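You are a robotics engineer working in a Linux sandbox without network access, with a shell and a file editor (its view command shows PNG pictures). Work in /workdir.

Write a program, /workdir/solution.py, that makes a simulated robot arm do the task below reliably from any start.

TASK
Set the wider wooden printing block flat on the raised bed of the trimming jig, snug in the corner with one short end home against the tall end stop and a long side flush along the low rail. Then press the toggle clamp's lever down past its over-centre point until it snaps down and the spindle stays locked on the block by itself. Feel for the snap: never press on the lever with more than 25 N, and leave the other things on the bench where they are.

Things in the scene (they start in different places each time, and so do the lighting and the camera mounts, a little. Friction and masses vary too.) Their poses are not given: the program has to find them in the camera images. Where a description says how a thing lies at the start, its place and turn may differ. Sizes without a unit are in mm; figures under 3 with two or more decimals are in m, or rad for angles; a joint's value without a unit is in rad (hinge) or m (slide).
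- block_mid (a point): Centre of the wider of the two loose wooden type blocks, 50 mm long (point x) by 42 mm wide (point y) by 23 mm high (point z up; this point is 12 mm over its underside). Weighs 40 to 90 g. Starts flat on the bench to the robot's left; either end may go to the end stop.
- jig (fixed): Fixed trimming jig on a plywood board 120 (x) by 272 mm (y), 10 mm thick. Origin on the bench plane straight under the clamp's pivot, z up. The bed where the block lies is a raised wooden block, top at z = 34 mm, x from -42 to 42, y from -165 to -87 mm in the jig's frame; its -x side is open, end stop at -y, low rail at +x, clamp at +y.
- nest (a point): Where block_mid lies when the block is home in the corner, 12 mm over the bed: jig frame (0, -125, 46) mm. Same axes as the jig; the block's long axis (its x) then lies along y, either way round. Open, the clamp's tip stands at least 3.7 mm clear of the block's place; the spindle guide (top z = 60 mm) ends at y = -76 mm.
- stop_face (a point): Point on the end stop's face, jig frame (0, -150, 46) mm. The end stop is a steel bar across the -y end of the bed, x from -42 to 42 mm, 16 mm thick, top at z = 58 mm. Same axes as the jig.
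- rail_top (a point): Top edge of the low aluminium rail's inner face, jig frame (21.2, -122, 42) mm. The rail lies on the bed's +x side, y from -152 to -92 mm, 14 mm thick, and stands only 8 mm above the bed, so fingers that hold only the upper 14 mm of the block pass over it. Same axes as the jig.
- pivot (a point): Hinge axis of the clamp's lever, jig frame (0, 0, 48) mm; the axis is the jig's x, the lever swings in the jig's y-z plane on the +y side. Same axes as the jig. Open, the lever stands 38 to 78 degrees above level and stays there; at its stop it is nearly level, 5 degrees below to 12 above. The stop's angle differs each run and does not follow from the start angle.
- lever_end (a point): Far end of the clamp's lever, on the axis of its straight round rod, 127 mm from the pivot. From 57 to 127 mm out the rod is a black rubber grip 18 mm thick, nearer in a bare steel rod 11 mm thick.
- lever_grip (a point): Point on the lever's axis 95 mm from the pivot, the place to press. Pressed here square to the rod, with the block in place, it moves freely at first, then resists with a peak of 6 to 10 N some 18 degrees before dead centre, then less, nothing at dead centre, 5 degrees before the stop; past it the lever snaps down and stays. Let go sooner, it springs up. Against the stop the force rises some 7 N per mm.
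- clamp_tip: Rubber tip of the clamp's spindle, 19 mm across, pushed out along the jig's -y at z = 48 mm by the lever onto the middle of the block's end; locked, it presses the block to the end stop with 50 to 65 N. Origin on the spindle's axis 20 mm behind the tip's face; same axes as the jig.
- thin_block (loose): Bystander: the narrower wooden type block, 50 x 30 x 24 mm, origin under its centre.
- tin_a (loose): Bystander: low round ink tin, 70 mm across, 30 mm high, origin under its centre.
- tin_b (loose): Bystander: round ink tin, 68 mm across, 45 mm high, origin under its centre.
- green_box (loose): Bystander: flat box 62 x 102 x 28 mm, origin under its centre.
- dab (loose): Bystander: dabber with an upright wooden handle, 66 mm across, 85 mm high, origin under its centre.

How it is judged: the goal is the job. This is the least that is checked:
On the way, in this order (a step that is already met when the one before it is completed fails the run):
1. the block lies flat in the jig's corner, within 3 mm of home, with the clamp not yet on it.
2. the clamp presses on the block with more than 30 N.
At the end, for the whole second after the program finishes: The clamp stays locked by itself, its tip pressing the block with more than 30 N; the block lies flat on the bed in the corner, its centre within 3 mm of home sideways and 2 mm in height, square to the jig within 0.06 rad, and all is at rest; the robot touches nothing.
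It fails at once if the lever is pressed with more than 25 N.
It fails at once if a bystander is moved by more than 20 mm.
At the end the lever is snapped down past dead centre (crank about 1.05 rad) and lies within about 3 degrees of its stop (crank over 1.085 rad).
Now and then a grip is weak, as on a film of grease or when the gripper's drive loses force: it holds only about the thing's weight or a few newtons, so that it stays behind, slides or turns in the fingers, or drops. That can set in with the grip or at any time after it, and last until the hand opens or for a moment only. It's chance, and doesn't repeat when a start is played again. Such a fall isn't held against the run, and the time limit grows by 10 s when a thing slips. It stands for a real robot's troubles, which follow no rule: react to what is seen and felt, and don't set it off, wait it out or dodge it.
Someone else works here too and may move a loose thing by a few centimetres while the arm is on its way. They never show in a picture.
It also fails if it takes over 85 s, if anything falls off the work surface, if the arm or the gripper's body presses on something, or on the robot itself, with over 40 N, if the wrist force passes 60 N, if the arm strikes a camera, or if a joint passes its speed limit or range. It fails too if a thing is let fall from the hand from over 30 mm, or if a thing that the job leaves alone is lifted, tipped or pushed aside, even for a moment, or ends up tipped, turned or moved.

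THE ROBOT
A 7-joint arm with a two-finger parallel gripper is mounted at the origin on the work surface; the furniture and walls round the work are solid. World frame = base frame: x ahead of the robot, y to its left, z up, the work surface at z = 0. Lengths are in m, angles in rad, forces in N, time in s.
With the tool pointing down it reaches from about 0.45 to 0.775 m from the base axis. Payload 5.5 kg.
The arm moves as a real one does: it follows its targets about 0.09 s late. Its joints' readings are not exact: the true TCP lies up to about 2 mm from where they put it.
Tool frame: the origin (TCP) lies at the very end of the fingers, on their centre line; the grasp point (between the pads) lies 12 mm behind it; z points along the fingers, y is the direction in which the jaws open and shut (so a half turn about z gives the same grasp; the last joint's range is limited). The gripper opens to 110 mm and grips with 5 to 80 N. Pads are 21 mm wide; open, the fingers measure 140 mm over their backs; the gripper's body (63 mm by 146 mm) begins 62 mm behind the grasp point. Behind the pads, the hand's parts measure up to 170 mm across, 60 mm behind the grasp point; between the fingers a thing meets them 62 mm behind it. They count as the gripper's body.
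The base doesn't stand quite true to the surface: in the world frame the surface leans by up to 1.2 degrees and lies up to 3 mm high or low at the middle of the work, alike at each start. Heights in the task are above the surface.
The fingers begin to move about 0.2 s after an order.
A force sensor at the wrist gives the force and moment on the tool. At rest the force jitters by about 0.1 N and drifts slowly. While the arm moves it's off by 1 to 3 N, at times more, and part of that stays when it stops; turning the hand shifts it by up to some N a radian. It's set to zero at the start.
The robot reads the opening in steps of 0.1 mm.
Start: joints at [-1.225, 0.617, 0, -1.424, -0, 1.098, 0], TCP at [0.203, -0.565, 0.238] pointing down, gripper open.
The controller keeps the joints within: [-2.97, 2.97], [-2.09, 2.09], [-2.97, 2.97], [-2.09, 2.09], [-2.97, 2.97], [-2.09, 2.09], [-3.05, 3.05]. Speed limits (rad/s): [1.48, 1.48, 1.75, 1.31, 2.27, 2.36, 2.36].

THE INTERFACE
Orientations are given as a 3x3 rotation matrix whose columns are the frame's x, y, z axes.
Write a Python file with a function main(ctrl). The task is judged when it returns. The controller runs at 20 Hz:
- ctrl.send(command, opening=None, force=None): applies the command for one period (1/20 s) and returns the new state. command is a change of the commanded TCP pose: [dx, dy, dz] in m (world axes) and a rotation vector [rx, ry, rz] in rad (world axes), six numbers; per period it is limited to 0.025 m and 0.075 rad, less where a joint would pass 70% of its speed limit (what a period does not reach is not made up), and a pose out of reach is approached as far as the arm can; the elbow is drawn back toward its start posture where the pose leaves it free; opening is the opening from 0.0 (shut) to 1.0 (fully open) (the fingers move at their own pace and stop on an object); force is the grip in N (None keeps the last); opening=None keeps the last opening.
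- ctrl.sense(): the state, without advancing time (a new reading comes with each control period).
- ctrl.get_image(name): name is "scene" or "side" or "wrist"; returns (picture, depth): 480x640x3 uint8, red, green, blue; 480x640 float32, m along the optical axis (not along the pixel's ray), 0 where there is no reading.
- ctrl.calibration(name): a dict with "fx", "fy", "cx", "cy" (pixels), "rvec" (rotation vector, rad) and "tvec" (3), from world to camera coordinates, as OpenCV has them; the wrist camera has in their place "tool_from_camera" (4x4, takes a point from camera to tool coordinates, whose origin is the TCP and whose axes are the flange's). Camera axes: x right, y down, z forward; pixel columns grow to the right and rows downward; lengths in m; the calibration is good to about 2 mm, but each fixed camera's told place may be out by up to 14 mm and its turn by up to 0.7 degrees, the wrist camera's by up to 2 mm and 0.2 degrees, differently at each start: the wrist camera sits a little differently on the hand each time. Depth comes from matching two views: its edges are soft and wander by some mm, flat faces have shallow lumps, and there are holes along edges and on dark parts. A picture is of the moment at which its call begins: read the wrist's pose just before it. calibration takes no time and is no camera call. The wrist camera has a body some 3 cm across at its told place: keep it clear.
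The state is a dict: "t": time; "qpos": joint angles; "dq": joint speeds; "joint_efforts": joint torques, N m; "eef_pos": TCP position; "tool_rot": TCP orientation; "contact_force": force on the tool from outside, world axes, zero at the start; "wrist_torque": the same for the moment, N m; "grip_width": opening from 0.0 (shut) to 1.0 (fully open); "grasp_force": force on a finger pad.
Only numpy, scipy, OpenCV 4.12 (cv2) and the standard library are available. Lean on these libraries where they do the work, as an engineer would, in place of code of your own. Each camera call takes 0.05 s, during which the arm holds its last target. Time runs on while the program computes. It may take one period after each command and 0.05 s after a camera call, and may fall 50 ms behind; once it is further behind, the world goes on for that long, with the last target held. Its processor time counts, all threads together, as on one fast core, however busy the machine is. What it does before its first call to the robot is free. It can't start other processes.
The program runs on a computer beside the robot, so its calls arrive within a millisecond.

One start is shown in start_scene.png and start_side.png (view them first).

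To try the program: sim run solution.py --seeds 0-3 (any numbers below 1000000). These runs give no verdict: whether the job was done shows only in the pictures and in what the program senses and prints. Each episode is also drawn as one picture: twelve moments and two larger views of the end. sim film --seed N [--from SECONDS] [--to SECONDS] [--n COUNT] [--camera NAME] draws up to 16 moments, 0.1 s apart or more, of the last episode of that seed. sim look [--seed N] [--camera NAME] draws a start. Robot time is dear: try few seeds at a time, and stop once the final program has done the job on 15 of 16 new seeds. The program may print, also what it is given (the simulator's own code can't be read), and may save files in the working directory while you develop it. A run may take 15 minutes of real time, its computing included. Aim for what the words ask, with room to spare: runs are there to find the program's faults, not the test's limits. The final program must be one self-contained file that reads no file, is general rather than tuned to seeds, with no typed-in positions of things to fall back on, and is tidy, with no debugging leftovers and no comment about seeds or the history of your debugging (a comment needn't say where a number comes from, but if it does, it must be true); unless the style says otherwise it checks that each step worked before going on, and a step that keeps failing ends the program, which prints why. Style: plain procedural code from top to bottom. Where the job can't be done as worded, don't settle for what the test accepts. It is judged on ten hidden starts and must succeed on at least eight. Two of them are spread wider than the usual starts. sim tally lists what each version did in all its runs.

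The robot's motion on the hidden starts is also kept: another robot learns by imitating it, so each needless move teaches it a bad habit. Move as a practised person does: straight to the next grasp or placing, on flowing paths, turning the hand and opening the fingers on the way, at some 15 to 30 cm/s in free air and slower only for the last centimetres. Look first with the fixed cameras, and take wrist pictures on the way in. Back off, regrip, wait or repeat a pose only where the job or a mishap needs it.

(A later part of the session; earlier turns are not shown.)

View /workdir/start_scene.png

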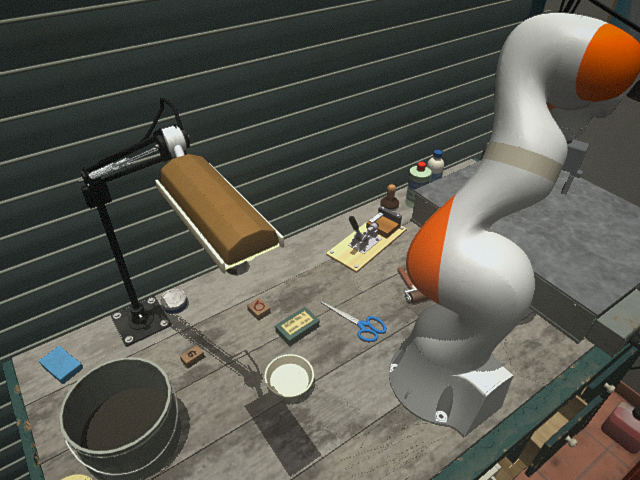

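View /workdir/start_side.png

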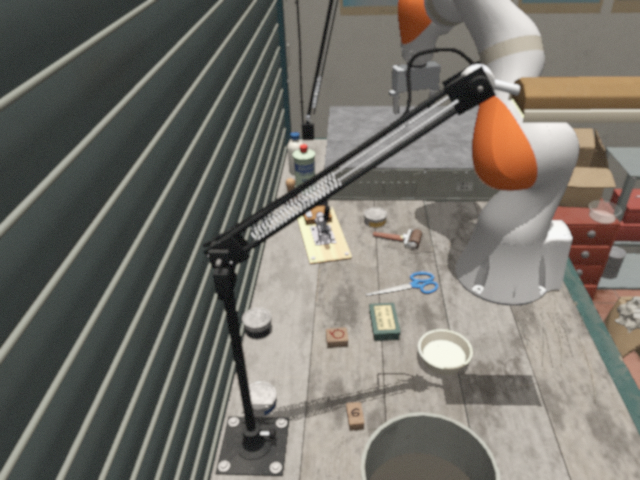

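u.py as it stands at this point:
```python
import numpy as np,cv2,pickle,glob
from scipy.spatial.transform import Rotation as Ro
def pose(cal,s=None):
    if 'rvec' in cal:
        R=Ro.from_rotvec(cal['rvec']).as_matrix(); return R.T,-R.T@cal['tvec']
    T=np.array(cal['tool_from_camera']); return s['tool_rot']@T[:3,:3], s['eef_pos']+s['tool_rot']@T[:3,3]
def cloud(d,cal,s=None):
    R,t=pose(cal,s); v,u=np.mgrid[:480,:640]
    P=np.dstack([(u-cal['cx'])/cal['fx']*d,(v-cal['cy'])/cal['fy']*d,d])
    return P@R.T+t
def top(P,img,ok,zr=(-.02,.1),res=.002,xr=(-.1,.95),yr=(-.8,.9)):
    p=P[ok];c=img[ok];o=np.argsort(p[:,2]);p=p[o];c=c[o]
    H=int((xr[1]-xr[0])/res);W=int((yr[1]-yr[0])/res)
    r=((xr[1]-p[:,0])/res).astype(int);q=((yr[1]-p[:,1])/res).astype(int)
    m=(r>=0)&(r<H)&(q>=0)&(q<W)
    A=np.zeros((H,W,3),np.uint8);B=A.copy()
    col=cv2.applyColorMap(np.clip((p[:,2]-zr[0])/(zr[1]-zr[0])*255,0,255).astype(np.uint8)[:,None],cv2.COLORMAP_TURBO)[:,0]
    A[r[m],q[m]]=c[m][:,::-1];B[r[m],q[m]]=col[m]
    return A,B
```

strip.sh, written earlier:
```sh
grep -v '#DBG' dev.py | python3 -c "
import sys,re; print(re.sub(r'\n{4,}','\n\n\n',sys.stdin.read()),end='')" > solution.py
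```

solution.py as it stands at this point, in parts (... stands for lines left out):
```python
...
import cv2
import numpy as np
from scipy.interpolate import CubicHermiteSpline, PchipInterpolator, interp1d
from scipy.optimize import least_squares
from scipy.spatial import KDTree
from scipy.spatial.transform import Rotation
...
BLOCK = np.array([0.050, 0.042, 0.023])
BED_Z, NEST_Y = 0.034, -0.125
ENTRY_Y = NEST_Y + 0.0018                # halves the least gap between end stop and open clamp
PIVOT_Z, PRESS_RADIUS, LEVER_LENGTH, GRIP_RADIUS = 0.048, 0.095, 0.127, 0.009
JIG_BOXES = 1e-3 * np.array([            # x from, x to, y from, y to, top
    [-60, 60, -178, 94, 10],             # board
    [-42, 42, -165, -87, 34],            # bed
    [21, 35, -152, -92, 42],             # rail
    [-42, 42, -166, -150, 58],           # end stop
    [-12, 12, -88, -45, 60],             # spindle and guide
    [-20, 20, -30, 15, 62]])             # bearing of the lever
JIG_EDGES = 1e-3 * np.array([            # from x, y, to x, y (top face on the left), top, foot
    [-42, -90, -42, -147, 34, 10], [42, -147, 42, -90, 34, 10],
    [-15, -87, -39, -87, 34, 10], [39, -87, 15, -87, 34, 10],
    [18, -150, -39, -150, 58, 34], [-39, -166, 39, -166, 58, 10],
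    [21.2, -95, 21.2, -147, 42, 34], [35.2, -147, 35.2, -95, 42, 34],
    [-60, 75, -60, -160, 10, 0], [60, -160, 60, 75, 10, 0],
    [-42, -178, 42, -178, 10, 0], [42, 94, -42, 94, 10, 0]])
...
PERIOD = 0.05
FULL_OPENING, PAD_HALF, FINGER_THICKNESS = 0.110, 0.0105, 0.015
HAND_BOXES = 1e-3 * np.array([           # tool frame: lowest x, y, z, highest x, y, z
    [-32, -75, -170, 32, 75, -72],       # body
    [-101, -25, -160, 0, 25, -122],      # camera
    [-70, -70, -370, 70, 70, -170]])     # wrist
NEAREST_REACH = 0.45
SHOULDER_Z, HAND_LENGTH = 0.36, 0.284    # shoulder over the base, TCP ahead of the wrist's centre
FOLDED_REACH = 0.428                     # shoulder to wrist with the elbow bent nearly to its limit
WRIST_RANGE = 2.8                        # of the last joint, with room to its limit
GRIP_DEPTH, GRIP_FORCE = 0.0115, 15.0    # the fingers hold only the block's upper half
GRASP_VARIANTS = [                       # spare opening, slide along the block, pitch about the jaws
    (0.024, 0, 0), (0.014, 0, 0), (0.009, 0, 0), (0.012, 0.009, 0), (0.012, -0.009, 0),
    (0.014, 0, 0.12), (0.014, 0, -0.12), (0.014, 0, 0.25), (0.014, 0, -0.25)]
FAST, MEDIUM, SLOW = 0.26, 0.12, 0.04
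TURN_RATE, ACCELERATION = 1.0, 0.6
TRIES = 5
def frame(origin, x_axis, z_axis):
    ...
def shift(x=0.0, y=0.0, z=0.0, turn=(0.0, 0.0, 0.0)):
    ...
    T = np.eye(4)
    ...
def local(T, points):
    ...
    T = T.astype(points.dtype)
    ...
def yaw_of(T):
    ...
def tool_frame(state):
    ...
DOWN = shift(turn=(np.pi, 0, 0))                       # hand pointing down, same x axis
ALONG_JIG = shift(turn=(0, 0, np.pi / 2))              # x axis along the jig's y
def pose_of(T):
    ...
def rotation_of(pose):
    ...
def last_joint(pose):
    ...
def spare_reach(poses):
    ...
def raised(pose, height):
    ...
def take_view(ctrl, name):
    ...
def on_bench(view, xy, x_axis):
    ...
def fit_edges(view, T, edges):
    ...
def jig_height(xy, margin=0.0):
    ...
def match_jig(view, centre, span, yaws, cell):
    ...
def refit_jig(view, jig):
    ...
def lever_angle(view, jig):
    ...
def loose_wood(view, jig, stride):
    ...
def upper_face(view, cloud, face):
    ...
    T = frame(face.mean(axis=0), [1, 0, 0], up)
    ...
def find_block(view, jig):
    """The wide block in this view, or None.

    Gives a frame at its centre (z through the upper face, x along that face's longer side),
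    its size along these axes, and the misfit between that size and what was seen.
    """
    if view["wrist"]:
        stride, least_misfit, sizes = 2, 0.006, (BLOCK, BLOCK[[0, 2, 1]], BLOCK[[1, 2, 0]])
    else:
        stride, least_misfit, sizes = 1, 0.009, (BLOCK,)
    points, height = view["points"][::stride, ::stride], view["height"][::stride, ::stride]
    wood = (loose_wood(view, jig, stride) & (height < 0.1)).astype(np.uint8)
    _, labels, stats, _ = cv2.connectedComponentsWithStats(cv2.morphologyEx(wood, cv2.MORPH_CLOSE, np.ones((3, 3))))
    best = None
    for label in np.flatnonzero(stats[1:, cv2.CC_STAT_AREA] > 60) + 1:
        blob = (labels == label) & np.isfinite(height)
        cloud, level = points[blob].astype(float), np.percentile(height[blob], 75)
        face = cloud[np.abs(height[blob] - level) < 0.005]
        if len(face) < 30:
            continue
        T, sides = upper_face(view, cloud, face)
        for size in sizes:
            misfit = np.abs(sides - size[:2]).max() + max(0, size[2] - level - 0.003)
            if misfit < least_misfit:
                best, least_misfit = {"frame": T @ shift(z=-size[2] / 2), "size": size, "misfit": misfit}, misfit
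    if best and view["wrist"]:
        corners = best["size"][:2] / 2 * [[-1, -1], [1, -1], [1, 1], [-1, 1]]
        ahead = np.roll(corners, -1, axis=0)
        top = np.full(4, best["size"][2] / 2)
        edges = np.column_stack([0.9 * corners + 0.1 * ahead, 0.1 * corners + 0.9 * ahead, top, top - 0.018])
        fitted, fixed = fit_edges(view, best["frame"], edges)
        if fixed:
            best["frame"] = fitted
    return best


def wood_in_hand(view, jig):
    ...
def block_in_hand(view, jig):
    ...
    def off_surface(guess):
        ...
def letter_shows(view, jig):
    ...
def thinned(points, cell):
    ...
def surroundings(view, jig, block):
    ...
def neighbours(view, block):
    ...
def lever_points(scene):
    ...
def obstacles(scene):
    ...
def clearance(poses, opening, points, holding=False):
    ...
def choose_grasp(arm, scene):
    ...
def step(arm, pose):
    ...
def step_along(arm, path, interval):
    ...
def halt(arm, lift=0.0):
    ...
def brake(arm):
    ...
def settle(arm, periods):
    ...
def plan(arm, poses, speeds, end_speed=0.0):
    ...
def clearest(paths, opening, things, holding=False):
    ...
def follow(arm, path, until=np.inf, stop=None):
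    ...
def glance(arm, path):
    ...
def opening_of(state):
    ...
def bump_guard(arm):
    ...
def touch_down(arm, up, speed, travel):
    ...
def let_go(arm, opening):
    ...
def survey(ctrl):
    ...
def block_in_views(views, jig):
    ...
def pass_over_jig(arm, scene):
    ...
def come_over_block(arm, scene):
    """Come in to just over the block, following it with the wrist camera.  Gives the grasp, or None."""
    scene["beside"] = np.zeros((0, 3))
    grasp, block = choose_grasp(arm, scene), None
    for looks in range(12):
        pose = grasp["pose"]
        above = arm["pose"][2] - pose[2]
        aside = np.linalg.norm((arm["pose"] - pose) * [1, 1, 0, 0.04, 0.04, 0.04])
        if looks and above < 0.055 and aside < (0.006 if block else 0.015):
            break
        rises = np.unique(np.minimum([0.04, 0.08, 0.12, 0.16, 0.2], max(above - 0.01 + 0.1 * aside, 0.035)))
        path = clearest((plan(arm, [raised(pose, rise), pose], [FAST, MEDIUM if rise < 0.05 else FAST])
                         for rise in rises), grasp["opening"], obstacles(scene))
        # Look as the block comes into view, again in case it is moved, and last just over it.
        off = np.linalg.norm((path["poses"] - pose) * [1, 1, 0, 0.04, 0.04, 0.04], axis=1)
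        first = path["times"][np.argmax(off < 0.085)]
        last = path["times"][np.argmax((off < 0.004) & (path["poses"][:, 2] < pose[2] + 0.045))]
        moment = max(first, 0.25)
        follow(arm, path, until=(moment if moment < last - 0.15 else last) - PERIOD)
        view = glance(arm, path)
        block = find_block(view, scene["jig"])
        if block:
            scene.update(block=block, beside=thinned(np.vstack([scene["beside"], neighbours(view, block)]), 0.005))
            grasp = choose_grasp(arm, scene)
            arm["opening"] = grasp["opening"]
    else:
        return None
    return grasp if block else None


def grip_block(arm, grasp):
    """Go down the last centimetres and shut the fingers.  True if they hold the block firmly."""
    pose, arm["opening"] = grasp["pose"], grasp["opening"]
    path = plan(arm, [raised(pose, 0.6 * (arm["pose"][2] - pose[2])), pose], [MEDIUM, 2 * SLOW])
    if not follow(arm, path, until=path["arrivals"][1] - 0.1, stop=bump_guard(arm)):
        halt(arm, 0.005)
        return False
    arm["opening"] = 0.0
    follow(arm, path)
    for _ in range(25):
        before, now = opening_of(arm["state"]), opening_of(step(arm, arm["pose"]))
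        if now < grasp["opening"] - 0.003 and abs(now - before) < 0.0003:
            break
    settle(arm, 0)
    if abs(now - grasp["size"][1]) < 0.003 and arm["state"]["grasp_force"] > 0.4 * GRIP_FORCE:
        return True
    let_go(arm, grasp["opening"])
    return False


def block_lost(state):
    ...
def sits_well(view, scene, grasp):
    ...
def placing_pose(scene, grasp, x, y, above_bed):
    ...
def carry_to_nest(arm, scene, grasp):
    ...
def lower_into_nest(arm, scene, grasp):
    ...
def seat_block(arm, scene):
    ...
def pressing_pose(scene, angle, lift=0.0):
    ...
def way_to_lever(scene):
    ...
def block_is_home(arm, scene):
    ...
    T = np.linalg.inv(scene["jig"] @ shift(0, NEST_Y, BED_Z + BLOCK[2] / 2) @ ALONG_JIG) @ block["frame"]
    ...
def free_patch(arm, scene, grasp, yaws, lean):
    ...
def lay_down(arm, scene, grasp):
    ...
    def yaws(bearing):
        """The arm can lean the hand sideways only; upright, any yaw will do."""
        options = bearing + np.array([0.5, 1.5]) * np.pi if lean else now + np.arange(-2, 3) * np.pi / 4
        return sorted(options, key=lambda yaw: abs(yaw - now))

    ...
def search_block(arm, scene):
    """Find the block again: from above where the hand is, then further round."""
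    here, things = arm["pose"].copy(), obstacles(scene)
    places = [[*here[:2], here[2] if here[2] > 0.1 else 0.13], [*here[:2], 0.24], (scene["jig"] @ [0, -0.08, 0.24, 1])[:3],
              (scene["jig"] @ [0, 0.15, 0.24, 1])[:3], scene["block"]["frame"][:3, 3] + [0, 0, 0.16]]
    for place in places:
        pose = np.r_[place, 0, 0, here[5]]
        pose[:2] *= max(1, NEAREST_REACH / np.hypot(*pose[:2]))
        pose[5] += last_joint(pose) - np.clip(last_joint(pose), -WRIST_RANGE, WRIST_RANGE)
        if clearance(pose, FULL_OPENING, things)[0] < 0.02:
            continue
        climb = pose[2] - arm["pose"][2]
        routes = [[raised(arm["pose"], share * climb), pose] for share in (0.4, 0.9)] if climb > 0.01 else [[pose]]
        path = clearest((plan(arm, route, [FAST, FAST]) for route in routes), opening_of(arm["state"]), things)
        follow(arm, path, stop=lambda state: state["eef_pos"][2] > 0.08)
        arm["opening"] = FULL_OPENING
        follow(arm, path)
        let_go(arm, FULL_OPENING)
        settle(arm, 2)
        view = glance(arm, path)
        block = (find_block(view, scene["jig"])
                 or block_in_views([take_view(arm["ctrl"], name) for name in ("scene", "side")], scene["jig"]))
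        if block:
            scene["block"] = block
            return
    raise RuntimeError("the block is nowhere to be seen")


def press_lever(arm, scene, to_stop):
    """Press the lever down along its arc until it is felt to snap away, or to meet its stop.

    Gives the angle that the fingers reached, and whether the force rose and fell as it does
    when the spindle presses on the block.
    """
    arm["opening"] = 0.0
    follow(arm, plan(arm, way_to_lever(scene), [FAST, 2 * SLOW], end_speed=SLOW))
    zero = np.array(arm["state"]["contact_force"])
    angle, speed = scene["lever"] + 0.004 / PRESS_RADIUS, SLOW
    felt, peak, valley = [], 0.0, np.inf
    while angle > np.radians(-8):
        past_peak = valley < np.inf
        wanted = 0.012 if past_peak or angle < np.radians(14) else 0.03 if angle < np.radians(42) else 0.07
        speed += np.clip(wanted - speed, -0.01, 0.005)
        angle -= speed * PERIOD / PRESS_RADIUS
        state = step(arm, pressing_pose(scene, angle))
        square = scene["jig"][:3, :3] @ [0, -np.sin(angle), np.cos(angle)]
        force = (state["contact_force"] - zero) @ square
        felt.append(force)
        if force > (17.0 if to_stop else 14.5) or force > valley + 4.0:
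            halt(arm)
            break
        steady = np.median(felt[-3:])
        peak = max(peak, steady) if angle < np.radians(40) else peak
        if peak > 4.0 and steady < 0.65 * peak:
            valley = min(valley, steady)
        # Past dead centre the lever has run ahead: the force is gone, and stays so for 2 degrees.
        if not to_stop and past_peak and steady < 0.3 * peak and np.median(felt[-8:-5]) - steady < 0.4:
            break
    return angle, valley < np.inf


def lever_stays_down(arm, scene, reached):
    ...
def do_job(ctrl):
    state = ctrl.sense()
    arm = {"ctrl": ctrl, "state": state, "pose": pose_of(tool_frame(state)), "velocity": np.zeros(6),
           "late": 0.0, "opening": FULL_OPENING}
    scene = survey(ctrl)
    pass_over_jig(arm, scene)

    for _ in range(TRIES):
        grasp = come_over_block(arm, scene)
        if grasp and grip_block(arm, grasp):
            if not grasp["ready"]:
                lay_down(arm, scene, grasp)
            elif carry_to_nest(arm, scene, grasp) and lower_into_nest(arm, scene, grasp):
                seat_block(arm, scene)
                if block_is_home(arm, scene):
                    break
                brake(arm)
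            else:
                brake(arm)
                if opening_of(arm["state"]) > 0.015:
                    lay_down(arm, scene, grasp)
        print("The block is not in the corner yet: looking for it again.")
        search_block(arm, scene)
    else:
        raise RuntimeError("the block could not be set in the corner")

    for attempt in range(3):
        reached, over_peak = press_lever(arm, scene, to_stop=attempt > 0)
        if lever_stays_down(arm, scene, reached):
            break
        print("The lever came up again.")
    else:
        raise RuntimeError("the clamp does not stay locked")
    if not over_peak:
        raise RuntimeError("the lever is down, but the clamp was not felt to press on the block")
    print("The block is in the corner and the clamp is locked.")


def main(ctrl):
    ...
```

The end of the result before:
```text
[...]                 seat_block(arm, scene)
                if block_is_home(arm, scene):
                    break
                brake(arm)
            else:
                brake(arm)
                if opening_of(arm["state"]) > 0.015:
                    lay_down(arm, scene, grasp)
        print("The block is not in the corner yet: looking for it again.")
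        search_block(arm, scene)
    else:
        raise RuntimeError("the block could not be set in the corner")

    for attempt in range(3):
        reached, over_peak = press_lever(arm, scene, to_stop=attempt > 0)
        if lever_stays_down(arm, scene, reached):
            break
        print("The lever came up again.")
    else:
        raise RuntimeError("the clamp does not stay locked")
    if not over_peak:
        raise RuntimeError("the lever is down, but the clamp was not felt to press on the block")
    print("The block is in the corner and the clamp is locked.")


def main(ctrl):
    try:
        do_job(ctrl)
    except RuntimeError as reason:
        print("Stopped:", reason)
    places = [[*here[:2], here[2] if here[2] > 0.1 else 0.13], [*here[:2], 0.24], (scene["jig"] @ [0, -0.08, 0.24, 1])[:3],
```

```bash
cd /workdir; python3 - <<'E'
s=open('dev.py').read()
def rep(a,b):
    global s
    assert s.count(a)==1,(a,s.count(a)); s=s.replace(a,b)
rep('''for rise in rises), grasp["opening"], obstacles(scene))''','''for rise in rises), max(grasp["opening"], opening_of(arm["state"])), obstacles(scene))''')
rep('''    path = plan(arm, [raised(pose, 0.6 * (arm["pose"][2] - pose[2])), pose], [MEDIUM, 2 * SLOW])
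''','''    narrowing = opening_of(arm["state"]) > grasp["opening"] + 0.02
    path = plan(arm, [raised(pose, 0.6 * (arm["pose"][2] - pose[2])), pose], [SLOW if narrowing else MEDIUM, 2 * SLOW])
''')
rep('''    places = [[*here[:2], here[2] if here[2] > 0.1 else 0.13], [*here[:2], 0.24], (scene["jig"] @ [0, -0.08, 0.24, 1])[:3],
              (scene["jig"] @ [0, 0.15, 0.24, 1])[:3], scene["block"]["frame"][:3, 3] + [0, 0, 0.16]]
''','''    places = [[*here[:2], here[2] if here[2] > 0.1 else 0.13], [*here[:2], 0.24],
              (scene["jig"] @ [0, -0.08, 0.24, 1])[:3], (scene["jig"] @ [0, 0.15, 0.24, 1])[:3],
              scene["block"]["frame"][:3, 3] + [0, 0, 0.16]]
''')
rep('''"""The arm can lean the hand sideways only; upright, any yaw will do."""''','''"""A leaning hand stays in reach if it leans sideways; upright, any yaw will do."""''')
open('dev.py','w').write(s)
open('early.py','w').write(s.replace("        steady = np.median(felt[-3:])\n","        steady = np.median(felt[-3:])\n        if not to_stop and past_peak: break\n"))
E
sh strip.sh; rm -f d/run*; sim run early.py --seeds 14-15 | grep -v "hand 2\|hand 3"; sim run dev.py --seeds 32 | grep -v "hand 2\|hand 3"
```

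```text
seed 14: ran (20.72 s, 0.07 s of it while the program computed)
  peaks (forces smoothed over 0.04 s; joint_speed as a share of its limit): {'wrist_N': 10.8, 'joint_speed': 0.54}
  printed:
    jig 0.65 [0.517 0.022 0.   ] -4.7 True 61.0
     look 3.37 [0.536 0.124 0.21  2.805] (array([528.9, 191.9,   8.9]), 163.3, 1.0, np.float64(0.023), 0.0035)
     look 3.67 [0.53  0.186 0.18  2.848] (array([528.6, 192.3,   9. ]), 163.3, 1.0, np.float64(0.023), 0.0026)
     look 3.97 [0.527 0.2   0.114 2.854] (array([528.5, 191.8,   8.9]), 163.2, 1.0, np.float64(0.023), 0.0018)
     look 4.32 [0.528 0.192 0.043 2.849] (array([528.7, 192. ,   9. ]), 163.6, 1.0, np.float64(0.023), 0.0016)
    gripped 5.07 0.066 0.012 True 0.0417 15.0
      down 0.0017500000000000003 [-0.7  1.3  4.3]
      seated 15 [ 2.72  1.91 -0.16] [6.3 4.5 5. ] 5.0
    home [-0.7 -0.7  0.4] -0.004 1.0
    pressed 13.87 11.2 10.2 [1.4 1.9 1.8 3.3] [10.  10.  10.2 10.1 10.3  9.8  9.5  9.3  9.2  8.3  8.1  7.2  6.9  6.6
      6.1  6.2]
    lever 37.5
    The lever came up again.
      hard 8.544294865461582
    pressed 18.67 0.0 11.0 [1.8 2.8 2.7 2.9] [2.5 2.3 1.8 1.8 1.8 1.6 1.4 1.7 1.6 1.5 1.4 1.5 1.5 1.7 1.4 8.5]
    lever 2.0
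    The block is in the corner and the clamp is locked.
    end 19.4167 q [1.22 0.92 0.25 2.03 0.21 1.1  1.86]
seed 15: ran (21.06 s, 0.06 s of it while the program computed)
  peaks (forces smoothed over 0.04 s; joint_speed as a share of its limit): {'wrist_N': 16.68, 'joint_speed': 0.4}
  printed:
    jig 0.66 [ 0.47  -0.012  0.002] -9.7 True 53.5
      tight path -0.0009324390739202486
     look 3.16 [0.474 0.094 0.226 2.648] (array([490.9, 174.6,  10.1]), 155.2, 1.0, np.float64(0.023), 0.002)
     look 3.46 [0.483 0.152 0.178 2.697] (array([490.9, 174.4,   9.9]), 154.5, 1.0, np.float64(0.023), 0.0033)
     look 3.76 [0.491 0.174 0.115 2.696] (array([490.5, 174.3,  10. ]), 154.6, 1.0, np.float64(0.023), 0.0026)
      tight path -4.3998315930365156e-05
     look 4.11 [0.49  0.174 0.045 2.697] (array([491.1, 174.2,  10.1]), 154.0, 1.0, np.float64(0.023), 0.0023)
    gripped 4.86 0.066 0.012 True 0.0417 15.0
      tight path -0.00014381933212280137
      down 0.0015 [-3.4 -0.2 13.3]
      seated 12 [ 1.02  2.39 -0.23] [4.3 4.1 1.3] 1.3
    home [-0.5 -0.6  0.7] 0.001 1.0
    pressed 13.81 4.7 9.9 [0.1 0.4 0.7 0.2] [9.3 9.  9.1 9.1 8.6 8.5 8.3 8.  7.9 7.3 7.2 7.2 6.9 6.3 6.3 6.2]
    lever 31.0
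    The lever came up again.
      hard 6.14990484700942
    pressed 19.01 -5.9 10.6 [0.9 1.8 1.6 2.1] [3.  2.6 2.5 2.2 1.4 1.5 1.4 1.3 1.  1.4 1.5 1.5 1.6 1.6 1.5 6.1]
    lever -5.0
    The block is in the corner and the clamp is locked.
    end 19.7583 q [1.22 0.86 0.29 1.99 0.22 1.1  1.89]
seed 14 drawn, picture: /workdir/pics/film_52_14.png
seed 15 drawn, picture: /workdir/pics/film_52_15.png
2 run
seed 32: ran (18.17 s, 0.07 s of it while the program computed)
  peaks (forces smoothed over 0.04 s; joint_speed as a share of its limit): {'wrist_N': 17.31, 'joint_speed': 0.52}
  printed:
    jig 0.58 [ 0.572 -0.096  0.003] 0.7 True 59.5
      tight path -0.007964265030125959
     look 4.17 [0.574 0.305 0.127 3.522] (array([594.1, 375.9,   6. ]), 29.7, 1.0, np.float64(0.023), 0.0043)
      tight path -0.006906669065343481
     look 4.47 [0.589 0.363 0.078 3.634] (array([593.7, 376.3,   6. ]), 29.5, 1.0, np.float64(0.023), 0.0053)
      tight path -0.006157765065576169
     look 4.67 [0.594 0.376 0.046 3.657] (array([593.3, 376.5,   6.1]), 29.8, 1.0, np.float64(0.023), 0.0038)
    gripped 5.47 0.056 0.0046 True 0.0417 15.0
      tight path -0.005340976823500796
      down 0.002 [-2.7  1.8 11.3]
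      seated 9 [ 2.26  2.32 -0.08] [6.3 6.2 8.9] 8.9
    home [-0.8 -0.9  0.4] -0.004 1.0
    pressed 16.12 -0.9 10.4 [1.2 1.4 1.9 1.6] [3.6 3.3 2.9 2.6 2.  1.8 1.2 0.8 1.  0.6 0.4 0.5 0.4 0.2 0.3 0.2]
    lever -1.0
    The block is in the corner and the clamp is locked.
    end 16.8667 q [1.22 1.1  0.37 1.92 0.28 1.1  1.54]
seed 32 drawn, picture: /workdir/pics/film_53_32.png
1 run
```

```bash
cd /workdir; sed -i 's/sizes = 2, 0.006,/sizes = 2, 0.007,/' dev.py; sh strip.sh; grep -n "DBG\|LOG\|VIEWS\|pickle" solution.py; awk 'length>120' solution.py; sim run solution.py --seeds 1000-1007
```

```text
seed 1000: ran (17.77 s, 0.07 s of it while the program computed)
  peaks (forces smoothed over 0.04 s; joint_speed as a share of its limit): {'wrist_N': 10.16, 'joint_speed': 0.46}; upsets: ['block was moved 30 mm at 3.4 s']
  printed:
    The block is in the corner and the clamp is locked.
seed 1001: ran (18.03 s, 0.13 s of it while the program computed)
  peaks (forces smoothed over 0.04 s; joint_speed as a share of its limit): {'wrist_N': 11.01, 'joint_speed': 0.44}; upsets: ['block was moved 31 mm at 4.0 s']
  printed:
    The block is in the corner and the clamp is locked.
seed 1002: ran (17.25 s, 0.1 s of it while the program computed)
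  peaks (forces smoothed over 0.04 s; joint_speed as a share of its limit): {'wrist_N': 14.01, 'joint_speed': 0.49}
  printed:
    The block is in the corner and the clamp is locked.
seed 1003: ran (18.72 s, 0.12 s of it while the program computed)
  peaks (forces smoothed over 0.04 s; joint_speed as a share of its limit): {'wrist_N': 14.59, 'joint_speed': 0.5}; upsets: ['block was moved 34 mm at 3.8 s']
  printed:
    The block is in the corner and the clamp is locked.
seed 1004: ran (17.37 s, 0.07 s of it while the program computed)
  peaks (forces smoothed over 0.04 s; joint_speed as a share of its limit): {'wrist_N': 13.11, 'joint_speed': 0.37}; upsets: ['block was moved 32 mm at 3.7 s']
  printed:
    The block is in the corner and the clamp is locked.
seed 1005: ran (16.42 s, 0.07 s of it while the program computed)
  peaks (forces smoothed over 0.04 s; joint_speed as a share of its limit): {'wrist_N': 10.73, 'joint_speed': 0.47}
  printed:
    The block is in the corner and the clamp is locked.
seed 1006: ran (17.02 s, 0.07 s of it while the program computed)
  peaks (forces smoothed over 0.04 s; joint_speed as a share of its limit): {'wrist_N': 11.21, 'joint_speed': 0.46}; upsets: ['block was moved 27 mm at 3.6 s']
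  printed:
    The block is in the corner and the clamp is locked.
seed 1007: ran (16.22 s, 0.12 s of it while the program computed)
  peaks (forces smoothed over 0.04 s; joint_speed as a share of its limit): {'wrist_N': 12.78, 'joint_speed': 0.39}; upsets: ['block was moved 19 mm at 3.3 s']
  printed:
    The block is in the corner and the clamp is locked.
seed 1000 drawn, picture: /workdir/pics/film_61_1000.png
seed 1001 drawn, picture: /workdir/pics/film_61_1001.png
seed 1002 drawn, picture: /workdir/pics/film_61_1002.png
seed 1003 drawn, picture: /workdir/pics/film_61_1003.png
seed 1004 drawn, picture: /workdir/pics/film_61_1004.png
seed 1005 drawn, picture: /workdir/pics/film_61_1005.png
seed 1006 drawn, picture: /workdir/pics/film_61_1006.png
seed 1007 drawn, picture: /workdir/pics/film_61_1007.png
8 run
```

```bash
cd /workdir; sim run solution.py --seeds 1008-1015 | grep -v drawn; python3 -c "
import cv2,glob,numpy as np
F=sorted(glob.glob('pics/film_*_10[01][0-9].png'),key=lambda f:f[-8:]);print(len(F))
I=[]
for f in F:
    im=cv2.imread(f);b=im[675:]
    I.append(np.hstack([cv2.resize(b[:,150:450],(200,300)),cv2.resize(b[130:310,800:980],(300,300),interpolation=cv2.INTER_CUBIC)]))
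cv2.imwrite('a.png',np.vstack([np.hstack(I[i:i+4]) for i in range(0,16,4)]))"; sim film --seed 1003 --from 8.5 --to 17.5 --n 12 --camera wrist; sim tally
```

View /workdir/a.png

```text
seed 1008: ran (16.07 s, 0.12 s of it while the program computed)
  peaks (forces smoothed over 0.04 s; joint_speed as a share of its limit): {'wrist_N': 17.01, 'joint_speed': 0.38}; upsets: ['block was moved 19 mm at 3.0 s']
  printed:
    The block is in the corner and the clamp is locked.
seed 1009: ran (16.26 s, 0.11 s of it while the program computed)
  peaks (forces smoothed over 0.04 s; joint_speed as a share of its limit): {'wrist_N': 10.06, 'joint_speed': 0.39}; upsets: ['block was moved 32 mm at 3.6 s']
  printed:
    The block is in the corner and the clamp is locked.
seed 1010: ran (16.97 s, 0.12 s of it while the program computed)
  peaks (forces smoothed over 0.04 s; joint_speed as a share of its limit): {'wrist_N': 9.88, 'joint_speed': 0.45}
  printed:
    The block is in the corner and the clamp is locked.
seed 1011: ran (17.41 s, 0.11 s of it while the program computed)
  peaks (forces smoothed over 0.04 s; joint_speed as a share of its limit): {'wrist_N': 11.31, 'joint_speed': 0.39}; upsets: ['block was moved 32 mm at 4.1 s']
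  printed:
    The block is in the corner and the clamp is locked.
seed 1012: ran (17.32 s, 0.07 s of it while the program computed)
  peaks (forces smoothed over 0.04 s; joint_speed as a share of its limit): {'wrist_N': 17.35, 'joint_speed': 0.44}
  printed:
    The block is in the corner and the clamp is locked.
seed 1013: ran (17.27 s, 0.07 s of it while the program computed)
  peaks (forces smoothed over 0.04 s; joint_speed as a share of its limit): {'wrist_N': 13.7, 'joint_speed': 0.52}; upsets: ['block was moved 30 mm at 3.9 s']
  printed:
    The block is in the corner and the clamp is locked.
seed 1014: ran (16.92 s, 0.07 s of it while the program computed)
  peaks (forces smoothed over 0.04 s; joint_speed as a share of its limit): {'wrist_N': 12.09, 'joint_speed': 0.55}
  printed:
    The block is in the corner and the clamp is locked.
seed 1015: ran (28.45 s, 0.1 s of it while the program computed)
  peaks (forces smoothed over 0.04 s; joint_speed as a share of its limit): {'wrist_N': 14.1, 'joint_speed': 0.4}; upsets: ['block was moved 29 mm at 4.0 s']
  printed:
    The block is not in the corner yet: looking for it again.
    The block is not in the corner yet: looking for it again.
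    The block is not in the corner yet: looking for it again.
    The block is not in the corner yet: looking for it again.
    The block is not in the corner yet: looking for it again.
    Stopped: the block could not be set in the corner
8 run
16
picture: /workdir/pics/part_1_1003.png
version 1, cap.py: 16 runs, on seeds 0-15; peak wrist force 0 N, highest fall 0 mm, largest shift of a thing to be left alone 0 mm
version 2, ex.py: 1 runs, on seeds 0; peak wrist force 5 N, highest fall 0 mm, largest shift of a thing to be left alone 0 mm
version 3, solution.py: 1 runs, on seeds 0; peak wrist force 22 N, highest fall 0 mm, largest shift of a thing to be left alone 0 mm
version 4, solution.py: 6 runs, on seeds 1-6; peak wrist force 15 N, highest fall 49 mm, largest shift of a thing to be left alone 0 mm
version 5, solution.py: 8 runs, on seeds 4-5,10-15; peak wrist force 17 N, highest fall 0 mm, largest shift of a thing to be left alone 0 mm
version 6, drop.py: 6 runs, on seeds 20-25; peak wrist force 64 N, highest fall 129 mm, largest shift of a thing to be left alone 0 mm
version 7, stand.py: 1 runs, on seeds 3; peak wrist force 12 N, highest fall 14 mm, largest shift of a thing to be left alone 0 mm
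version 8, drop.py: 3 runs, on seeds 22-24; peak wrist force 62 N, highest fall 71 mm, largest shift of a thing to be left alone 0 mm
version 9, drop.py: 8 runs, on seeds 30-37; peak wrist force 25 N, highest fall 158 mm, largest shift of a thing to be left alone 0 mm
version 10, early.py: 2 runs, on seeds 14-15; peak wrist force 17 N, highest fall 0 mm, largest shift of a thing to be left alone 0 mm
version 11, dev.py: 1 runs, on seeds 32; peak wrist force 17 N, highest fall 0 mm, largest shift of a thing to be left alone 0 mm
version 12, solution.py as it stands: 16 runs, on seeds 1000-1015; peak wrist force 17 N, highest fall 0 mm, largest shift of a thing to be left alone 0 mm
```

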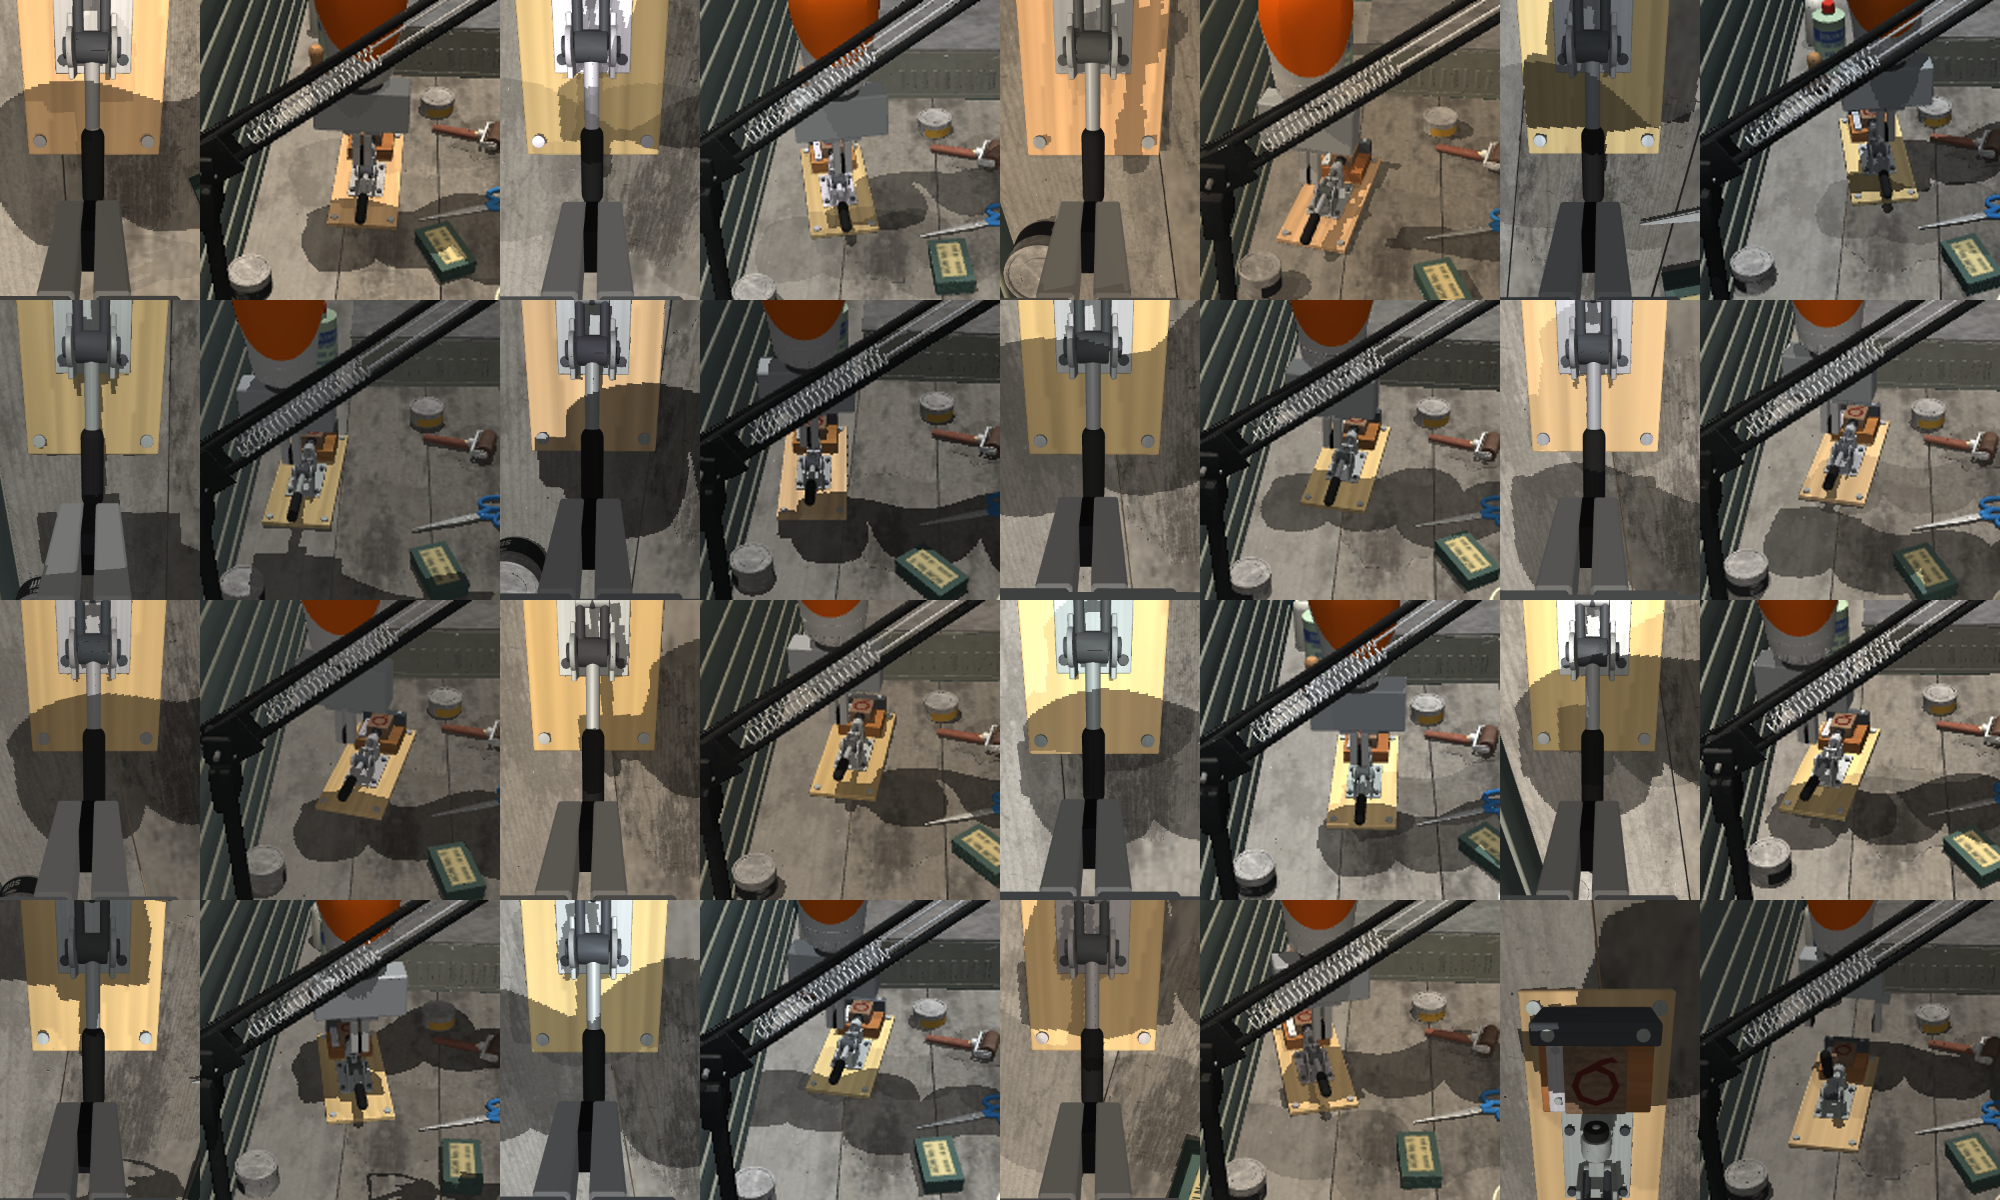

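```bash
cd /workdir; sed 's/(s, {"rgb": v\["rgb"\]}) for s, v in VIEWS\]/(s, v) for s, v in VIEWS[:8]]/; s/^TRIES = 5/TRIES = 1/' dev.py | sed 's/^    scene = survey(ctrl)$/    scene = survey(ctrl); LOG.append((scene, state))/' > dbg.py; rm -f d/run*; sim run dbg.py --seeds 1015; cat > t7.py <<'E'
from u import *
from solution import *
np.set_printoptions(precision=4,suppress=True)
L,V=pickle.load(open(glob.glob('d/run*')[0],'rb'));jig=L[0][0]['jig'];I=[]
for s,v in V[-2:]:
    m=loose_wood(v,jig,2);print(v['white'],find_block(v,jig))
    z=cv2.applyColorMap(np.clip(np.nan_to_num(v['height'])/.08*255,0,255).astype(np.uint8),cv2.COLORMAP_TURBO)
    I.append(np.hstack([cv2.convertScaleAbs(v['rgb'][...,::-1],alpha=2),z,cv2.resize(cv2.cvtColor(m.astype(np.uint8)*255,8),(640,480))]))
cv2.imwrite('a.png',np.vstack(I))
E
python3 t7.py
```

View /workdir/a.png

```text
seed 1015: ran (13.34 s, 0.14 s of it while the program computed)
  peaks (forces smoothed over 0.04 s; joint_speed as a share of its limit): {'wrist_N': 10.78, 'joint_speed': 0.4}; upsets: ['block was moved 29 mm at 4.0 s']
  printed:
    jig 0.67 [ 0.511  0.045 -0.001] -5.6 True 70.5
     look 4.27 [0.372 0.319 0.131 3.089] (array([328. , 398.3,   6.4]), 2.2, 1.0, np.float64(0.023), 0.0042)
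     look 4.57 [0.34  0.375 0.088 3.155] None
     look 4.87 [0.328 0.398 0.04  3.18 ] (array([328. , 398. ,   6.7]), 2.0, 1.0, np.float64(0.023), 0.0038)
    gripped 5.62 0.066 0.012 True 0.0417 15.0
      hand 289 [ 0.2 -0.2 -1. ] 0.0007614454855846054
      hand 276 [ 0.2 -0.2 -3.9] 0.0008145251164116273
      down 0.0015 [-0.5  0.9  4.5]
      seated 15 [ 3.69  1.65 -0.06] [4.1 4.9 3.7] 3.7
    The block is not in the corner yet: looking for it again.
    search [ 0.501 -0.079  0.106  0.     0.     1.477] [ 0.478 -0.079  0.034]
    Stopped: the block could not be set in the corner
    end 11.8167 q [1.22 0.87 0.29 2.04 0.26 1.1  1.45]
seed 1015 drawn, picture: /workdir/pics/film_70_1015.png
1 run
[171. 166. 154.] {'frame': array([[-0.0583, -0.0733, -0.9956,  0.4919],
       [ 0.3147, -0.9478,  0.0514, -0.0753],
       [-0.9474, -0.3103,  0.0784,  0.0785],
       [ 0.    ,  0.    ,  0.    ,  1.    ]]), 'size': array([0.05 , 0.023, 0.042]), 'misfit': np.float64(0.0020956807325029185)}
[167. 162. 151.] None
```

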